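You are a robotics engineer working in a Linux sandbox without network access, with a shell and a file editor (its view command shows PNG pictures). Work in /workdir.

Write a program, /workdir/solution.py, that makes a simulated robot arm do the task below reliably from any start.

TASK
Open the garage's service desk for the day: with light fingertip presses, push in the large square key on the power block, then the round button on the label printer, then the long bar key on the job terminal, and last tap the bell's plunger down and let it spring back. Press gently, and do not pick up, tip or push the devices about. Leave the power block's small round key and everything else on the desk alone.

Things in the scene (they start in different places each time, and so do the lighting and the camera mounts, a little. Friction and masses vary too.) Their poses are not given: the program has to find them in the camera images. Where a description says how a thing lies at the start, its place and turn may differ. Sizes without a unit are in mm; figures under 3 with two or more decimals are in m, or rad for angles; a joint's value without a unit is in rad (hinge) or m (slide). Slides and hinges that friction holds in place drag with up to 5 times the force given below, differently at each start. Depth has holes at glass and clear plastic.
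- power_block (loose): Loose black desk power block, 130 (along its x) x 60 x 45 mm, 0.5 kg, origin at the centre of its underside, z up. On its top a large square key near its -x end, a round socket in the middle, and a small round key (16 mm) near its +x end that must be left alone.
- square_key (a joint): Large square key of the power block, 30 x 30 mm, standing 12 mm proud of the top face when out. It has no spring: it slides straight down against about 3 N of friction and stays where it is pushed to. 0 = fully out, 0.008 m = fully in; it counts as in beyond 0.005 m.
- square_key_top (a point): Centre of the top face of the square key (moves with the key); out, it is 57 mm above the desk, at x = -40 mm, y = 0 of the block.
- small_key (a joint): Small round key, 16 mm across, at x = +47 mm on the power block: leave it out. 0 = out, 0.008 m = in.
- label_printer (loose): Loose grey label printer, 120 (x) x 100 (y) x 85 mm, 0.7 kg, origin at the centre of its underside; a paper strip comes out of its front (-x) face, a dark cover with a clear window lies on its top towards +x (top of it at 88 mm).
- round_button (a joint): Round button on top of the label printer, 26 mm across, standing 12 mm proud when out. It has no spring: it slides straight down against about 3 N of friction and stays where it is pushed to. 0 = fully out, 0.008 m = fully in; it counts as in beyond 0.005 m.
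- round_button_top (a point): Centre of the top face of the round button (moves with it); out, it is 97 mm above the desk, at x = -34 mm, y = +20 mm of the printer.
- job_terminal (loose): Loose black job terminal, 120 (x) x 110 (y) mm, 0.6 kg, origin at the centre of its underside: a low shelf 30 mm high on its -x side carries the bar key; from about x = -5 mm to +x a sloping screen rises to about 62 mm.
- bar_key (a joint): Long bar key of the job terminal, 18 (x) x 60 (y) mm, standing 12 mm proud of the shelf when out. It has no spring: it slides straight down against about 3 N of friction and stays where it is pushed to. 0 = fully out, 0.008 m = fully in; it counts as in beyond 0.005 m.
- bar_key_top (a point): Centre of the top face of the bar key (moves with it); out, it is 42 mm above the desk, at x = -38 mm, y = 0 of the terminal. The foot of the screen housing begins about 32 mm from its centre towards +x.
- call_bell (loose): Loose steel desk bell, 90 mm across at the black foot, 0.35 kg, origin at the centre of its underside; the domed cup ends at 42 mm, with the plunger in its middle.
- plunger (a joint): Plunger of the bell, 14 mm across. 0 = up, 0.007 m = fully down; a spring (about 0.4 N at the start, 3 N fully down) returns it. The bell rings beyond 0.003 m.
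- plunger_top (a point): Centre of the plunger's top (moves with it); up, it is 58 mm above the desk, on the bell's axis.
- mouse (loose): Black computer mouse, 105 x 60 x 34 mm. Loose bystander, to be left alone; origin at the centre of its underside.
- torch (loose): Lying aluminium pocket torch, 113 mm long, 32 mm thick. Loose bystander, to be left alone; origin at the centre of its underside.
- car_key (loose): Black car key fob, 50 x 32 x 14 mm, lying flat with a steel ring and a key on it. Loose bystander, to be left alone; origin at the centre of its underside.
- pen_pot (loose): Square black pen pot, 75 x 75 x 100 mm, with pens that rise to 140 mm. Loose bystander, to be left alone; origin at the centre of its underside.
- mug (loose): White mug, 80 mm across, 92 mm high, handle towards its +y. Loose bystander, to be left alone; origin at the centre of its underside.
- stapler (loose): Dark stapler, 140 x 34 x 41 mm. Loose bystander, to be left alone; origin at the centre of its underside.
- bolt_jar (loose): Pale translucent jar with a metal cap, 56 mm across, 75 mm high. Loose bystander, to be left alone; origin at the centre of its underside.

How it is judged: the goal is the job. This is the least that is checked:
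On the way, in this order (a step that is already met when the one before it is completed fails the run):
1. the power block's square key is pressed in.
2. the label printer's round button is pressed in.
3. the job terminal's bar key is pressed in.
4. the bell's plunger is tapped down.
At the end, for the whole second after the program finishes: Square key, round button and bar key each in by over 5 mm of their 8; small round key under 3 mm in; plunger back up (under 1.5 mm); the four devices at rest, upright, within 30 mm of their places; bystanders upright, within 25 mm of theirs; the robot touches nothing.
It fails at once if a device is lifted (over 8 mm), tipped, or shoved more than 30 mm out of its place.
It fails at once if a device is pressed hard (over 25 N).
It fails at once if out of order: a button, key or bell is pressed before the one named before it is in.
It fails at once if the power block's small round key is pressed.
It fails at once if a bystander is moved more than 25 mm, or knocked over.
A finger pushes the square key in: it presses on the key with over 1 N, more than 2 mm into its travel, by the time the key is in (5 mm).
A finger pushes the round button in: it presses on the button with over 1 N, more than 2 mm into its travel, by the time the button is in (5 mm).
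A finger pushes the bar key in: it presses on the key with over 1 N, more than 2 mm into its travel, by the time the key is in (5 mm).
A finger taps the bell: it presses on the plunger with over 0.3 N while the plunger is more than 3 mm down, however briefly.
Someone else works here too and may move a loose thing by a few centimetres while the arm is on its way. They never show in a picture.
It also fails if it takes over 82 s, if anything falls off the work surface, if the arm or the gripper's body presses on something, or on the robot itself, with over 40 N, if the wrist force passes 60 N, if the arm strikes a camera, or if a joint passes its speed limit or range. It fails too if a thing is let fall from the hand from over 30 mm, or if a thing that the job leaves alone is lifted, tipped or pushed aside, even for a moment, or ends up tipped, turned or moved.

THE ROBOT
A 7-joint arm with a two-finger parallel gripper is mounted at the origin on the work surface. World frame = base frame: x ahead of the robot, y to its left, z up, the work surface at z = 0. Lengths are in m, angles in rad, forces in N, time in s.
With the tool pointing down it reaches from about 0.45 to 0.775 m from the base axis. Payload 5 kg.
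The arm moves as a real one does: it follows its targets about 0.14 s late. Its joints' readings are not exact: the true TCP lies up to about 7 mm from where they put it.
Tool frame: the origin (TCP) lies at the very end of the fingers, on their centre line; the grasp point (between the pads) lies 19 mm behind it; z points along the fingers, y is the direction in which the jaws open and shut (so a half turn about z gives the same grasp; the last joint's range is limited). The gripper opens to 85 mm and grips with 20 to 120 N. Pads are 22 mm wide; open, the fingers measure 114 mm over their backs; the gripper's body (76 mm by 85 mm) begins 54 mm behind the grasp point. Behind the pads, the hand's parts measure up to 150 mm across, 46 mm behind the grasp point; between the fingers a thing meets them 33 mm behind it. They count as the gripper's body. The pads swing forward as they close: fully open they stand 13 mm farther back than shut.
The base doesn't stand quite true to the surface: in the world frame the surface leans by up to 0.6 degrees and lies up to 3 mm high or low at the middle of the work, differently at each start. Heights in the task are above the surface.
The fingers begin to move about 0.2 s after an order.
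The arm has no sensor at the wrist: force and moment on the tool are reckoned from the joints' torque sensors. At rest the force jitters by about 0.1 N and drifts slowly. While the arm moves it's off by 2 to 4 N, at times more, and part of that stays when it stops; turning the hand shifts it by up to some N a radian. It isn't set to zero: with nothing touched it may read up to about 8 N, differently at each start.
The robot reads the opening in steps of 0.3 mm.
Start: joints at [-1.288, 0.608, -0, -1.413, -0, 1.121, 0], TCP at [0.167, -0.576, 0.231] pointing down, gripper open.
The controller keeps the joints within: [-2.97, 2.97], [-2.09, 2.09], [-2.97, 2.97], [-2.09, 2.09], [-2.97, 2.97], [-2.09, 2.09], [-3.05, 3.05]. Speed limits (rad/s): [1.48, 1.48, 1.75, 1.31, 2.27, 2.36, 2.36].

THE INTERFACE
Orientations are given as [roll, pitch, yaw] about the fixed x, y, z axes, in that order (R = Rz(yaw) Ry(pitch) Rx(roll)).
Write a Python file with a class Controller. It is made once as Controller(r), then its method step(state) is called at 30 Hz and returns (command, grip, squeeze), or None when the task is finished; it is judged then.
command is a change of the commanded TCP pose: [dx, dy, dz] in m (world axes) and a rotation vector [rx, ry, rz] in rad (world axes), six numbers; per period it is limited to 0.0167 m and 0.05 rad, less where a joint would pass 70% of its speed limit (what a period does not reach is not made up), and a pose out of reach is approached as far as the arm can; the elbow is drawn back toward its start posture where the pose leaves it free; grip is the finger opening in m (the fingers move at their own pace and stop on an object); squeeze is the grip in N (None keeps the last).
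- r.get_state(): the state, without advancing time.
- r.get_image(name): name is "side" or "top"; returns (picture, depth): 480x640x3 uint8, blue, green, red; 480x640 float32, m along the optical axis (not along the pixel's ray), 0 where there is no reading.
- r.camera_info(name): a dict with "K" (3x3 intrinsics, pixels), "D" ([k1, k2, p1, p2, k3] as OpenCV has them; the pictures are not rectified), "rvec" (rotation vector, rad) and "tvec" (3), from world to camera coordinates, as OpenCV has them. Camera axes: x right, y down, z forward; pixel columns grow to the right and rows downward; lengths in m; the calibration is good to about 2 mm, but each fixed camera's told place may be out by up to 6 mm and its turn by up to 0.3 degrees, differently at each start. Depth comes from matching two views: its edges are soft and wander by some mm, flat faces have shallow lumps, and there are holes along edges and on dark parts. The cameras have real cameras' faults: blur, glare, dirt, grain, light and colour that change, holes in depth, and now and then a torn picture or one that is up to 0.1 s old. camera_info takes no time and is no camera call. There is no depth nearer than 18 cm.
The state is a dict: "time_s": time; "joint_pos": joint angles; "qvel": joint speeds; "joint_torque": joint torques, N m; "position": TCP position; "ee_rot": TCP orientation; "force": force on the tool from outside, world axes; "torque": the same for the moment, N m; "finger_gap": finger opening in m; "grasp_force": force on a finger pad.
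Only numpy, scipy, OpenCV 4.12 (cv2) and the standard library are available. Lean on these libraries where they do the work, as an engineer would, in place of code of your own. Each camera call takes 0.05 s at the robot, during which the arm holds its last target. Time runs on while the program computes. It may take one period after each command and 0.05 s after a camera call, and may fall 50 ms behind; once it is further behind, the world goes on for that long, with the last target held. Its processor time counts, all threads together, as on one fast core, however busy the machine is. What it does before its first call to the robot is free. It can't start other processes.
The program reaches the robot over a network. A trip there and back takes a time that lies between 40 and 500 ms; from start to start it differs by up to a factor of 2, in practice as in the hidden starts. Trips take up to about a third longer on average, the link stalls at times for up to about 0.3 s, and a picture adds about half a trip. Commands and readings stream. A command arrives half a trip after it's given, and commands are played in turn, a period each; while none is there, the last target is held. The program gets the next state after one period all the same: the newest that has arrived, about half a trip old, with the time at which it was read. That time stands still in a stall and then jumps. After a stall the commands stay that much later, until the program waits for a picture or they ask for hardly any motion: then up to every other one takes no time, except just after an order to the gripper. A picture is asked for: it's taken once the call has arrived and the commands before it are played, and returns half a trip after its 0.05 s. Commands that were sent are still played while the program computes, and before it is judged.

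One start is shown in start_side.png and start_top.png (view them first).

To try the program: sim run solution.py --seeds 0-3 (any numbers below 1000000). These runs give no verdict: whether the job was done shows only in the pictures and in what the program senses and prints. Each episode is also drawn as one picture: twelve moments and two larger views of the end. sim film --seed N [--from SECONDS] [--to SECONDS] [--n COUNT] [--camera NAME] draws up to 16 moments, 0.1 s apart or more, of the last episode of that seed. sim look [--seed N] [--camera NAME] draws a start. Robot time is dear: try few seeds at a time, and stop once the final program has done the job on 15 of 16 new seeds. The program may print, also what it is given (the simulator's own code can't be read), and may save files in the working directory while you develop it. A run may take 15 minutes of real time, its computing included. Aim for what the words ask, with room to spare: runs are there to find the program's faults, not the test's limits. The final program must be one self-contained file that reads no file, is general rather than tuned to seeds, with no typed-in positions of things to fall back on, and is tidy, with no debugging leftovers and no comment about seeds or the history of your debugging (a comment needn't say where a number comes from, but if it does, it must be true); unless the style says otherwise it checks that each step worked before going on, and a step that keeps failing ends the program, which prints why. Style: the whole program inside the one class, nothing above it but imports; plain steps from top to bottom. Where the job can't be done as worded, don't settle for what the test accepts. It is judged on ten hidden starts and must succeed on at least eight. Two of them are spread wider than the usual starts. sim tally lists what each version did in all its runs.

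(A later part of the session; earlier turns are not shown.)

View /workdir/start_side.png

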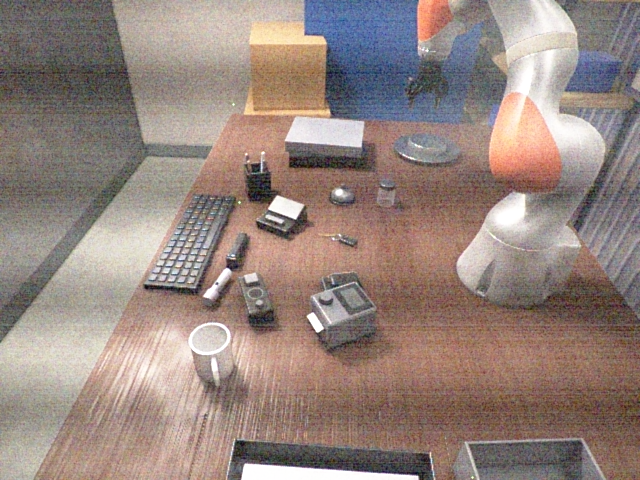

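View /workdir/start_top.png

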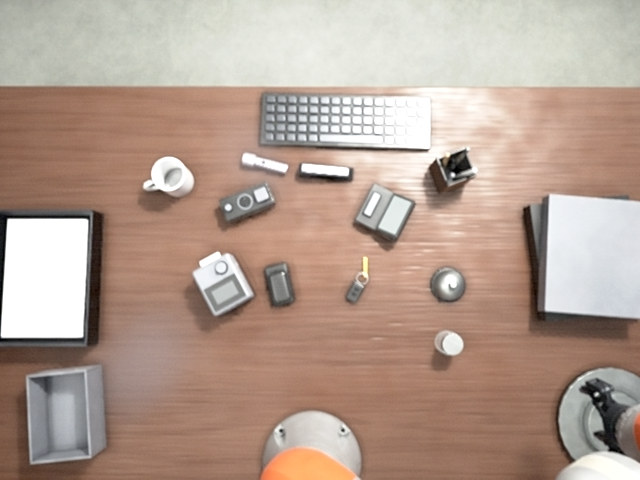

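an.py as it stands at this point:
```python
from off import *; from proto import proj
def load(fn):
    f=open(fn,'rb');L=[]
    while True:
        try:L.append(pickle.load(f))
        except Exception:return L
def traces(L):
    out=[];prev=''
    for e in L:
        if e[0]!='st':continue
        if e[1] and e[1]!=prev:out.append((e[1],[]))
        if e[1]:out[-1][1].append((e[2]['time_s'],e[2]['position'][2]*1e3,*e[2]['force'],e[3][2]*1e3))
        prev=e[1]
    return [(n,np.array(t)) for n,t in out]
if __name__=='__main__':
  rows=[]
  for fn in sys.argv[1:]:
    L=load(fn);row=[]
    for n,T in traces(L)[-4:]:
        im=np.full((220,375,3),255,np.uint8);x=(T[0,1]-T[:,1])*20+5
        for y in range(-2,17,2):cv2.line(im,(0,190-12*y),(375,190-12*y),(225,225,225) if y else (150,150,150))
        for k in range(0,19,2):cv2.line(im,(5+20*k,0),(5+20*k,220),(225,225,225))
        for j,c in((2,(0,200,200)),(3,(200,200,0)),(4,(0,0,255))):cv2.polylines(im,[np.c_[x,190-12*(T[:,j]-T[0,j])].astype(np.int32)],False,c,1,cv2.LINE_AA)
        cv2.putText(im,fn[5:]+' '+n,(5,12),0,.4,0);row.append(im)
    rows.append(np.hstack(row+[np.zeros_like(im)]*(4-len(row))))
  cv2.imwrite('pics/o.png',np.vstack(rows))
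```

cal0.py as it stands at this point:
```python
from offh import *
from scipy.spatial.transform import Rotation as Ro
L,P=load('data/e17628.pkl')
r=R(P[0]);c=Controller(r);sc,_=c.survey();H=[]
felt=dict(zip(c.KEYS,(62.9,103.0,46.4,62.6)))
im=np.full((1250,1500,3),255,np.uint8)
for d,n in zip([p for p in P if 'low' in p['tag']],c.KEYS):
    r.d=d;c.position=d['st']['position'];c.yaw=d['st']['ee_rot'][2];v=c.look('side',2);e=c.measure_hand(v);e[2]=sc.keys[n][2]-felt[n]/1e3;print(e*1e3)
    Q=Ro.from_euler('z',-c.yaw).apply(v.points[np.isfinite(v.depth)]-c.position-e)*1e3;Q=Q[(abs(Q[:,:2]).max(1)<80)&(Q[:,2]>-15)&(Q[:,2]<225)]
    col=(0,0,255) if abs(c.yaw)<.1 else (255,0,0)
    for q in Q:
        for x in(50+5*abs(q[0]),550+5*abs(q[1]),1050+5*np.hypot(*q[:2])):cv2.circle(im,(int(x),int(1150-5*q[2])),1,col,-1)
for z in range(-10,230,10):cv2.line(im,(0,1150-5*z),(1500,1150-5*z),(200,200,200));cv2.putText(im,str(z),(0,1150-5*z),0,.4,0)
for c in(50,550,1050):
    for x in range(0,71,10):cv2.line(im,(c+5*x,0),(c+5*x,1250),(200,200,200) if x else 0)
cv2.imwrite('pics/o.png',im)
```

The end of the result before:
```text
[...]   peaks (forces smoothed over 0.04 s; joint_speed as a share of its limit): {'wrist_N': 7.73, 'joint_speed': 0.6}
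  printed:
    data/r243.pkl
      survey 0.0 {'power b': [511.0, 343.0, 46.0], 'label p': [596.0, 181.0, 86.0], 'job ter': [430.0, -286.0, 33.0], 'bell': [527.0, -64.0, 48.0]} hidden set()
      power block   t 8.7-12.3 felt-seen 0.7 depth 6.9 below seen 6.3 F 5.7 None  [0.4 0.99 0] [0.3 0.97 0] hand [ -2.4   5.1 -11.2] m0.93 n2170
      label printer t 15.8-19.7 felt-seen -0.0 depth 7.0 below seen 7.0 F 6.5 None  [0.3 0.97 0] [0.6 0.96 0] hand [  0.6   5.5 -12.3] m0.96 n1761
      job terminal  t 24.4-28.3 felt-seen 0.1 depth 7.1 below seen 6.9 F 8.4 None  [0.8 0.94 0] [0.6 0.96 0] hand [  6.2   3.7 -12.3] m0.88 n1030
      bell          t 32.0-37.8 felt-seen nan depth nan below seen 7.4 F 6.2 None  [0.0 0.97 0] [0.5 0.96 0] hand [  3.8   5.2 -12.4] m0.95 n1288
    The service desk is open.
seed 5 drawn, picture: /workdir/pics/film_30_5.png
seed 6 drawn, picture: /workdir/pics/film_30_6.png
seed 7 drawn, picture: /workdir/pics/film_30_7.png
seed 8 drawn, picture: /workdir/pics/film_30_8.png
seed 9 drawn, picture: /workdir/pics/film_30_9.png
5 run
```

```bash
cd /workdir; cat > mv.py <<'E'
from an import *
rows=[]
for fn in sys.argv[1:]:
    L=load(fn);I=[e for e in L if e[0]=='img' and e[1]=='side'];ref=np.median([e[2][1] for e in I[:3]],0);row=[I[0][2][0][130:400,140:470]]
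    hi=[e for e in I[3:] if abs(e[3][2]-.19)<1e-4]
    for e in (hi[:3]+hi[3:4]+hi[-1:]*4)[:4]:
        d=e[2][1];m=cv2.morphologyEx(((abs(d-ref)>.018)&(d>0)&(ref>0)).astype(np.uint8),cv2.MORPH_OPEN,np.ones((3,3)));im=e[2][0].copy();im[m>0]=im[m>0]*.4+np.array([0,150,0]);row.append(im[130:400,140:470])
    o=np.hstack(row);cv2.putText(o,fn,(0,15),0,.5,(0,255,255));rows.append(o)
cv2.imwrite('pics/o.png',np.vstack(rows))
E
python3 mv.py data/r*.pkl
```

View /workdir/pics/o.png

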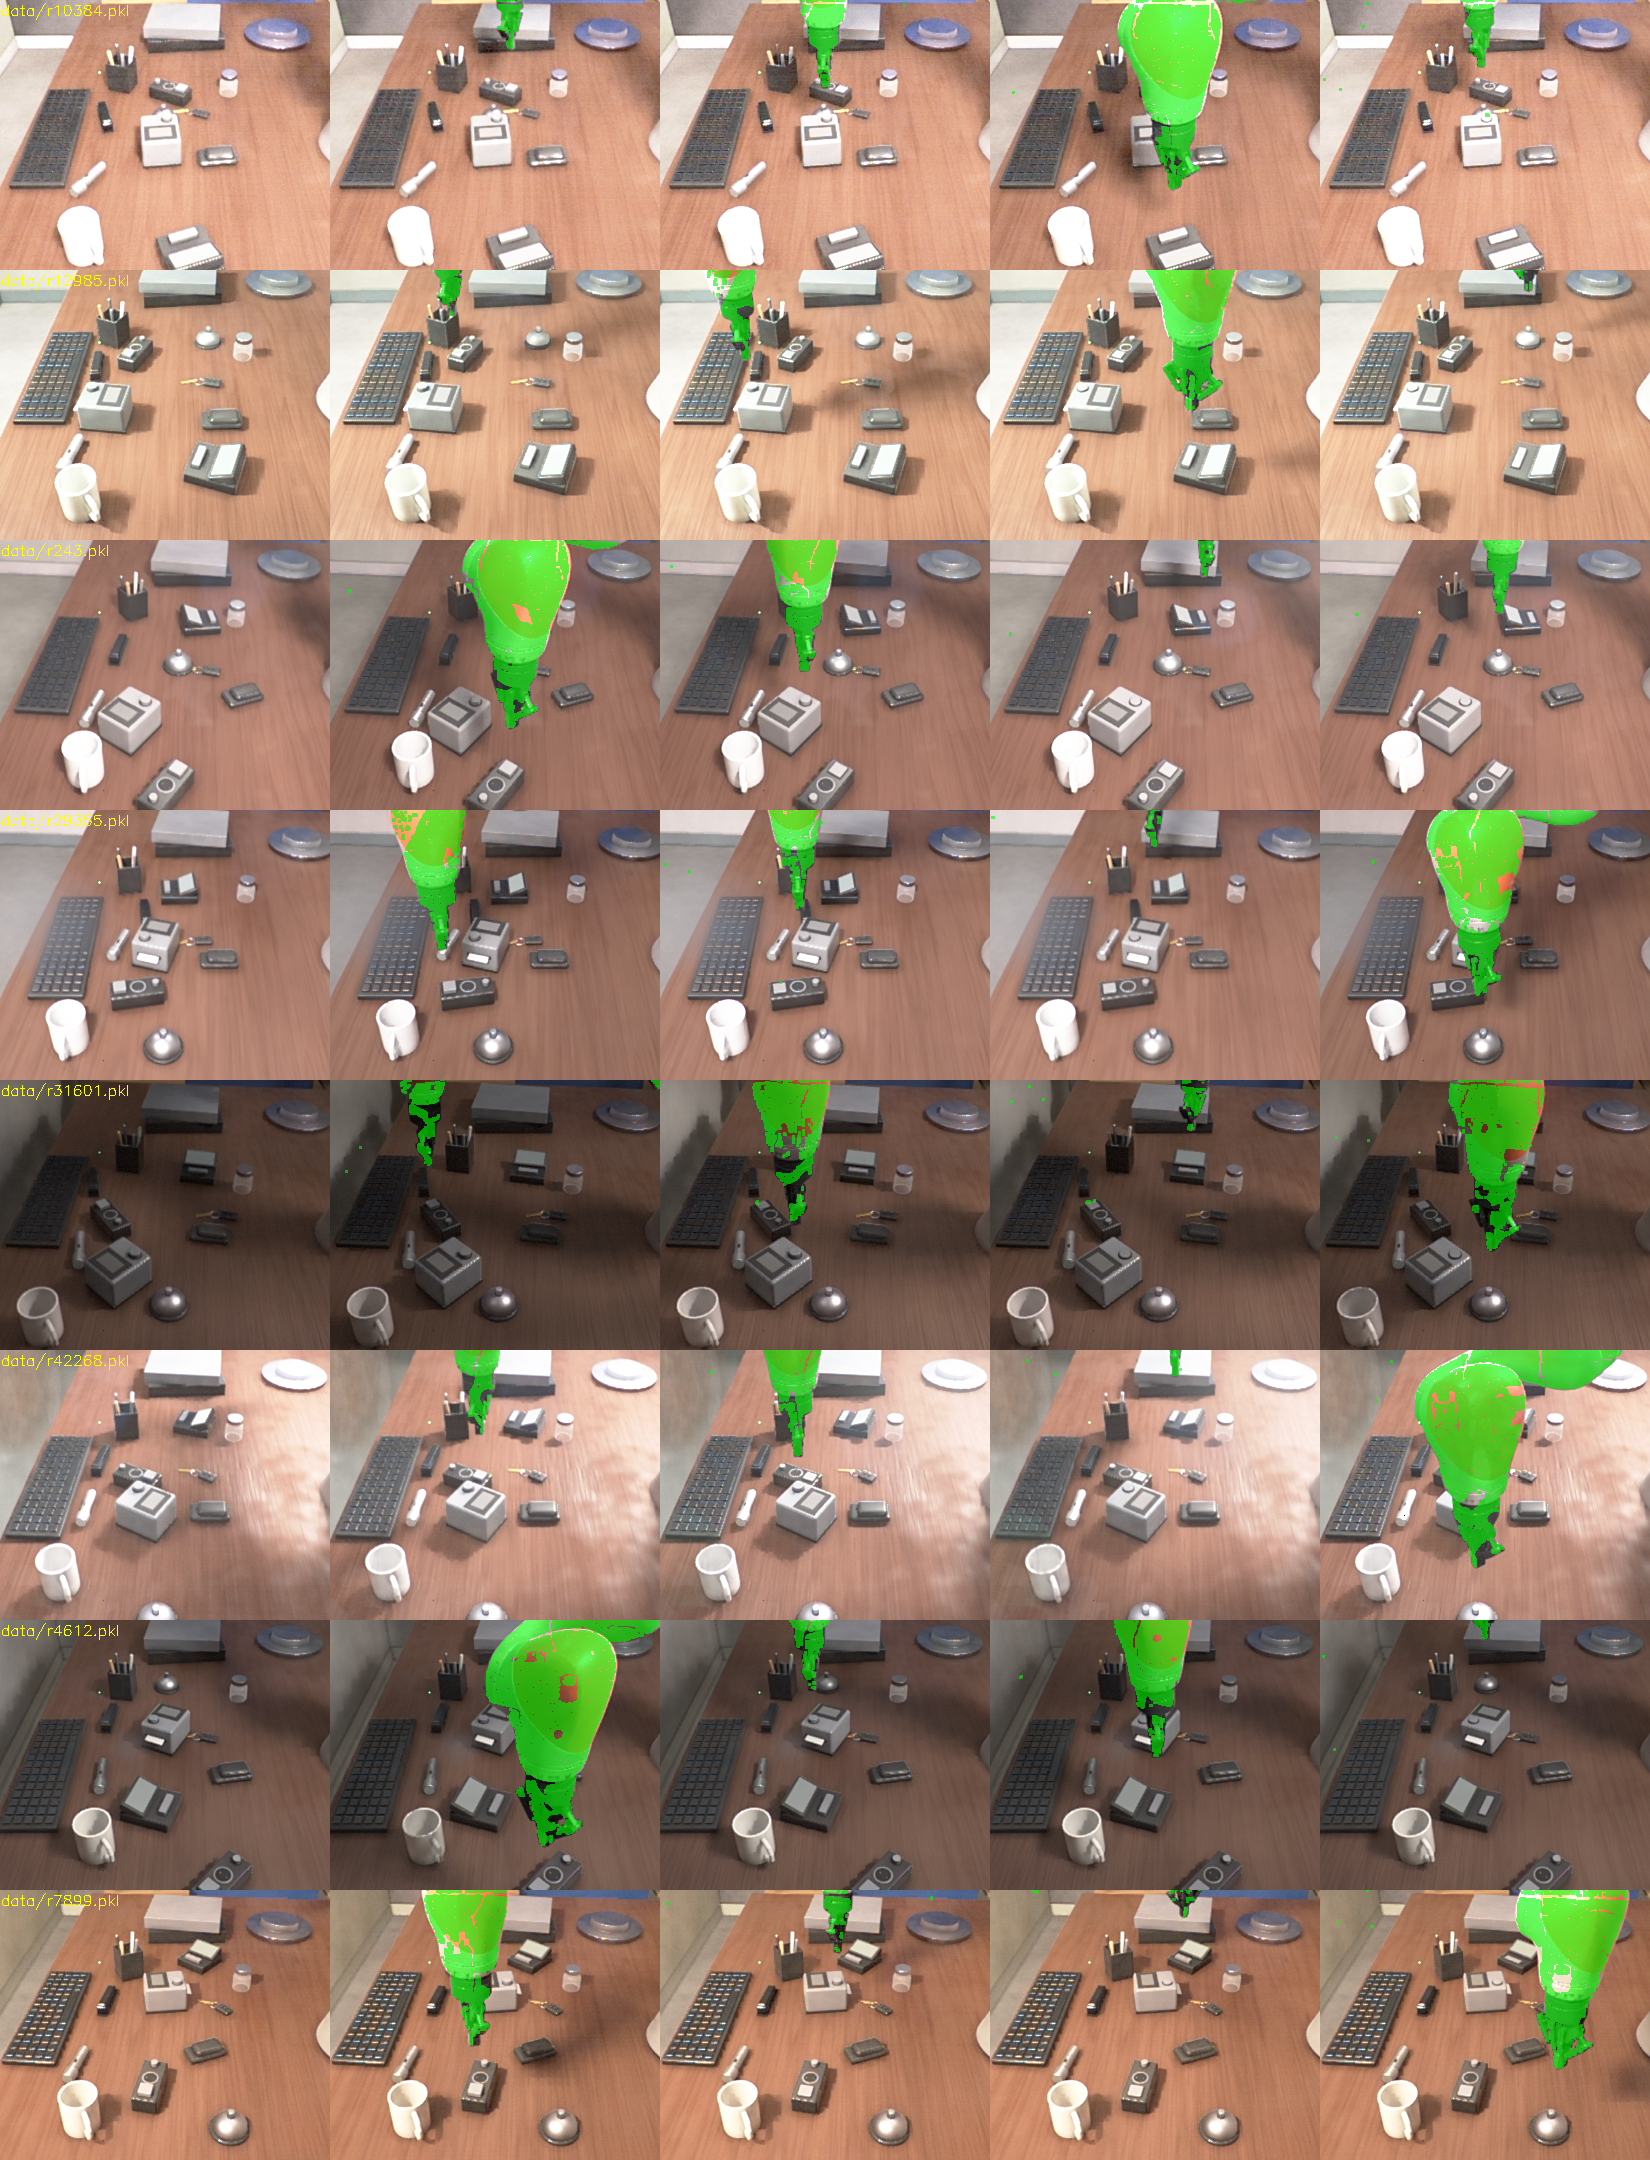

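```bash
cd /workdir; cat > chk.py <<'E'
from an import *
from scipy.spatial.transform import Rotation as Ro
# torn frames
w=[]
for f in sorted(glob.glob('data/g*.pkl')):
    d=pickle.load(open(f,'rb'))
    for n in('top','side'):
        D=np.array([x[1] for x in d[n]][:3]);m=np.median(D,0)
        for i in range(3):
            b=cv2.morphologyEx(((abs(D[i]-m)>.025)&(D>0).all(0)&(m<1.6)).astype(np.uint8),cv2.MORPH_OPEN,np.ones((2,2)));w.append((int(b.sum()),f,n,i))
print(sorted(w)[-8:],np.median([x[0] for x in w]))
# force noise
S=[];St=[]
for f in glob.glob('data/r*.pkl'):
    L=load(f);print(f,'grasp',[e[2]['grasp_force'] for e in L if e[0]=='st'][-1],'maxgap',np.diff([e[2]['time_s'] for e in L if e[0]=='st' and e[1]=='power block']).max().round(2),end=' ')
    for n,T in traces(L):
        T=T[np.r_[True,np.diff(T[:,0])>0]];F=T[:,4]
        if n=='bell':
            r=np.array([F[i]-F[:i+1][T[:i+1,1]<T[i,1]+.5].min() for i in range(len(F))]);print('bell noise',r[:-15].max().round(2),end=' ');continue
        s=np.array([(lambda c:c[abs(c).argmin()])(F[i-3:i]-np.median(F[i-8:i-3])) for i in range(8,len(F)+1)]);k=s.argmax();St.append(s[k]);S+=list(np.r_[s[:max(k-6,0)],s[k+8:]])
    st=[e for e in L if e[0]=='st'];i=max(k for k,e in enumerate(st) if e[1]=='bell');f0=[e for e in st if e[1]=='bell'][0][2]['force'][2];print('bell peak',round(max(e[2]['force'][2] for e in st[i:i+15])-f0,1))
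print('noise steps',np.min(S),np.max(S),np.std(S),'true',np.sort(St)[:6])
# rivals
for f in sorted(glob.glob('data/g*.pkl')):
    d=pickle.load(open(f,'rb'));c=Controller(R(d));top=c.look('top',3);top.desk=c.fit_desk(top);P=top.points[np.isfinite(top.depth)];P[:,2]-=c.desk_height(top.desk,P);s=f
    for n in c.KEYS:
        g=c.guess_poses(n,P)[0];Q=P.copy();Q[np.hypot(*(Q[:,:2]-g[:2]).T)<.08,2]=0;g2=c.guess_poses(n,Q)[0];a=c.fit_device(n,top,g);b=c.fit_device(n,top,g2);s+=' | %.2f %4.0f / %.2f %4.0f @%.2f,%.2f'%(a.match,a.gain,b.match,b.gain,*g2[:2])
    print(s)
E
python3 chk.py
```

```text
[(4, 'data/g29739.pkl', 'side', 1), (4, 'data/g3807.pkl', 'top', 0), (4, 'data/g7790.pkl', 'top', 2), (4, 'data/g9504.pkl', 'side', 0), (4, 'data/g9504.pkl', 'top', 1), (6, 'data/g12985.pkl', 'side', 0), (14, 'data/g7838.pkl', 'top', 0), (15, 'data/g37329.pkl', 'top', 2)] 0.0
data/r29355.pkl grasp 0.0 maxgap 0.13 bell noise 0.97 bell peak 4.7
data/r12985.pkl grasp 0.0 maxgap 0.05 bell noise 0.79 bell peak 7.8
data/r31601.pkl grasp 0.0 maxgap 0.16 bell noise 1.15 bell peak 4.5
data/r7899.pkl grasp 0.0 maxgap 0.11 bell noise 0.8 bell peak 9.0
data/r4612.pkl grasp 0.0 maxgap 0.05 bell noise 0.76 bell peak 4.9
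data/r42268.pkl grasp 0.0 maxgap 0.23 bell noise 1.05 bell peak 6.7
data/r243.pkl grasp 0.0 maxgap 0.13 bell noise 0.88 bell peak 7.5
data/r10384.pkl grasp 0.0 maxgap 0.16 bell noise 0.95 bell peak 6.9
noise steps -0.8322830106192445 0.7947759478452276 0.18482273864859294 true [2.7 3.7 3.7 4.9 6.1 6.2]
data/g000.pkl | 0.97 3441 / 0.36  850 @0.46,-0.43 | 0.95 5145 / 0.66 3957 @0.60,-0.62 | 0.99 4189 / 0.28 1680 @0.86,0.08 | 1.00 2121 / 0.66  887 @0.42,0.06
data/g001.pkl | 0.97 3384 / 0.39  918 @0.54,-0.32 | 0.93 4867 / 0.60 3603 @0.61,-0.62 | 0.98 4035 / 0.26 1010 @0.87,-0.04 | 1.00 2074 / 0.71 1078 @0.41,0.03
data/g002.pkl | 0.98 3685 / 0.38  860 @0.61,-0.26 | 0.94 5119 / 0.60 3740 @0.61,-0.62 | 0.98 4118 / 0.22 1507 @0.86,-0.14 | 1.00 2071 / 0.70  994 @0.38,0.05
data/g003.pkl | 1.00 4005 / 0.36  804 @0.58,0.23 | 0.94 4910 / 0.67 3860 @0.60,-0.62 | 0.99 3915 / 0.22 1400 @0.86,-0.10 | 1.00 2109 / 0.70  992 @0.36,0.08
data/g10384.pkl | 1.00 3736 / 0.42 1099 @0.45,0.36 | 0.93 4883 / 0.58 3555 @0.60,-0.62 | 1.00 4265 / 0.33 1903 @0.86,-0.22 | 1.00 2124 / 0.69 1022 @0.39,0.05
data/g122.pkl | 0.98 3661 / 0.39  794 @0.48,0.18 | 0.97 5514 / 0.60 3688 @0.60,-0.62 | 1.00 4117 / 0.30 1825 @0.86,0.17 | 1.00 2101 / 0.67 1034 @0.35,0.03
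data/g12985.pkl | 0.95 3494 / 0.25  563 @0.44,0.22 | 0.97 5387 / 0.66 3966 @0.60,-0.62 | 0.99 4150 / 0.27 1621 @0.85,0.02 | 1.00 2054 / 0.63  887 @0.37,0.07
data/g20483.pkl | 0.96 3442 / 0.50  575 @0.41,-0.35 | 0.94 5285 / 0.55 3511 @0.60,-0.62 | 0.96 4000 / 0.28 1645 @0.86,-0.12 | 1.00 2097 / 0.60  890 @0.34,0.06
data/g21555.pkl | 0.98 3628 / 0.53  428 @0.53,-0.34 | 0.97 5112 / 0.55 3549 @0.61,-0.62 | 0.99 4163 / 0.22 1220 @0.87,0.06 | 1.00 2029 / 0.69  995 @0.40,0.12
data/g243.pkl | 0.98 3605 / 0.22  418 @0.44,-0.29 | 0.94 5051 / 0.54 3447 @0.61,-0.62 | 0.98 4118 / 0.33 1875 @0.86,-0.02 | 1.00 2118 / 0.57  747 @0.35,0.06
data/g2771.pkl | 1.00 3767 / 0.41  809 @0.67,-0.03 | 0.95 4989 / 0.61 3637 @0.61,-0.62 | 0.98 3732 / 0.24 1585 @0.87,-0.11 | 1.00 1783 / 0.69 1075 @0.42,0.12
data/g29739.pkl | 0.98 3522 / 0.47 1140 @0.51,0.29 | 0.95 5015 / 0.64 3860 @0.61,-0.62 | 0.99 4111 / 0.30 1700 @0.86,-0.12 | 1.00 2047 / 0.65 1008 @0.38,0.08
data/g31601.pkl | 0.99 3779 / 0.38 1007 @0.46,-0.30 | 0.96 5214 / 0.63 3771 @0.60,-0.62 | 0.97 3941 / 0.31 1807 @0.87,-0.29 | 1.00 2030 / 0.68 1021 @0.40,0.02
data/g37329.pkl | 0.97 3460 / 0.40  858 @0.47,0.25 | 0.97 5118 / 0.59 3553 @0.60,-0.62 | 0.98 3856 / 0.32 1883 @0.86,0.14 | 1.00 2067 / 0.67 1024 @0.35,0.10
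data/g3803.pkl | 0.99 3510 / 0.41 1012 @0.50,-0.04 | 0.89 4626 / 0.58 3674 @0.61,-0.62 | 0.98 3792 / 0.26 1599 @0.86,-0.10 | 1.00 2014 / 0.66  954 @0.37,0.06
data/g3807.pkl | 0.97 3494 / 0.39  836 @0.51,0.27 | 0.94 5458 / 0.61 3746 @0.59,-0.62 | 0.98 3907 / 0.31 1831 @0.86,-0.29 | 1.00 2053 / 0.67  946 @0.36,0.03
data/g42268.pkl | 0.97 3412 / 0.49 1261 @0.47,-0.32 | 0.97 5222 / 0.60 3600 @0.60,-0.62 | 0.95 3814 / 0.28 1654 @0.86,-0.20 | 1.00 2145 / 0.66  995 @0.42,0.08
data/g7790.pkl | 0.99 3557 / 0.38  933 @0.53,-0.32 | 0.93 4750 / 0.55 3516 @0.60,-0.62 | 0.97 3723 / 0.23 1480 @0.85,0.25 | 1.00 1969 / 0.72 1101 @0.33,0.08
data/g7838.pkl | 0.98 3601 / 0.34  807 @0.37,0.20 | 0.93 5337 / 0.67 3969 @0.60,-0.62 | 0.99 3989 / 0.24 1450 @0.86,0.00 | 1.00 1930 / 0.64  840 @0.36,0.03
data/g9504.pkl | 0.98 3583 / 0.38  743 @0.57,-0.06 | 0.95 5539 / 0.61 3798 @0.60,-0.62 | 0.98 3817 / 0.23  440 @0.87,0.09 | 1.00 1933 / 0.70 1018 @0.39,0.05
```

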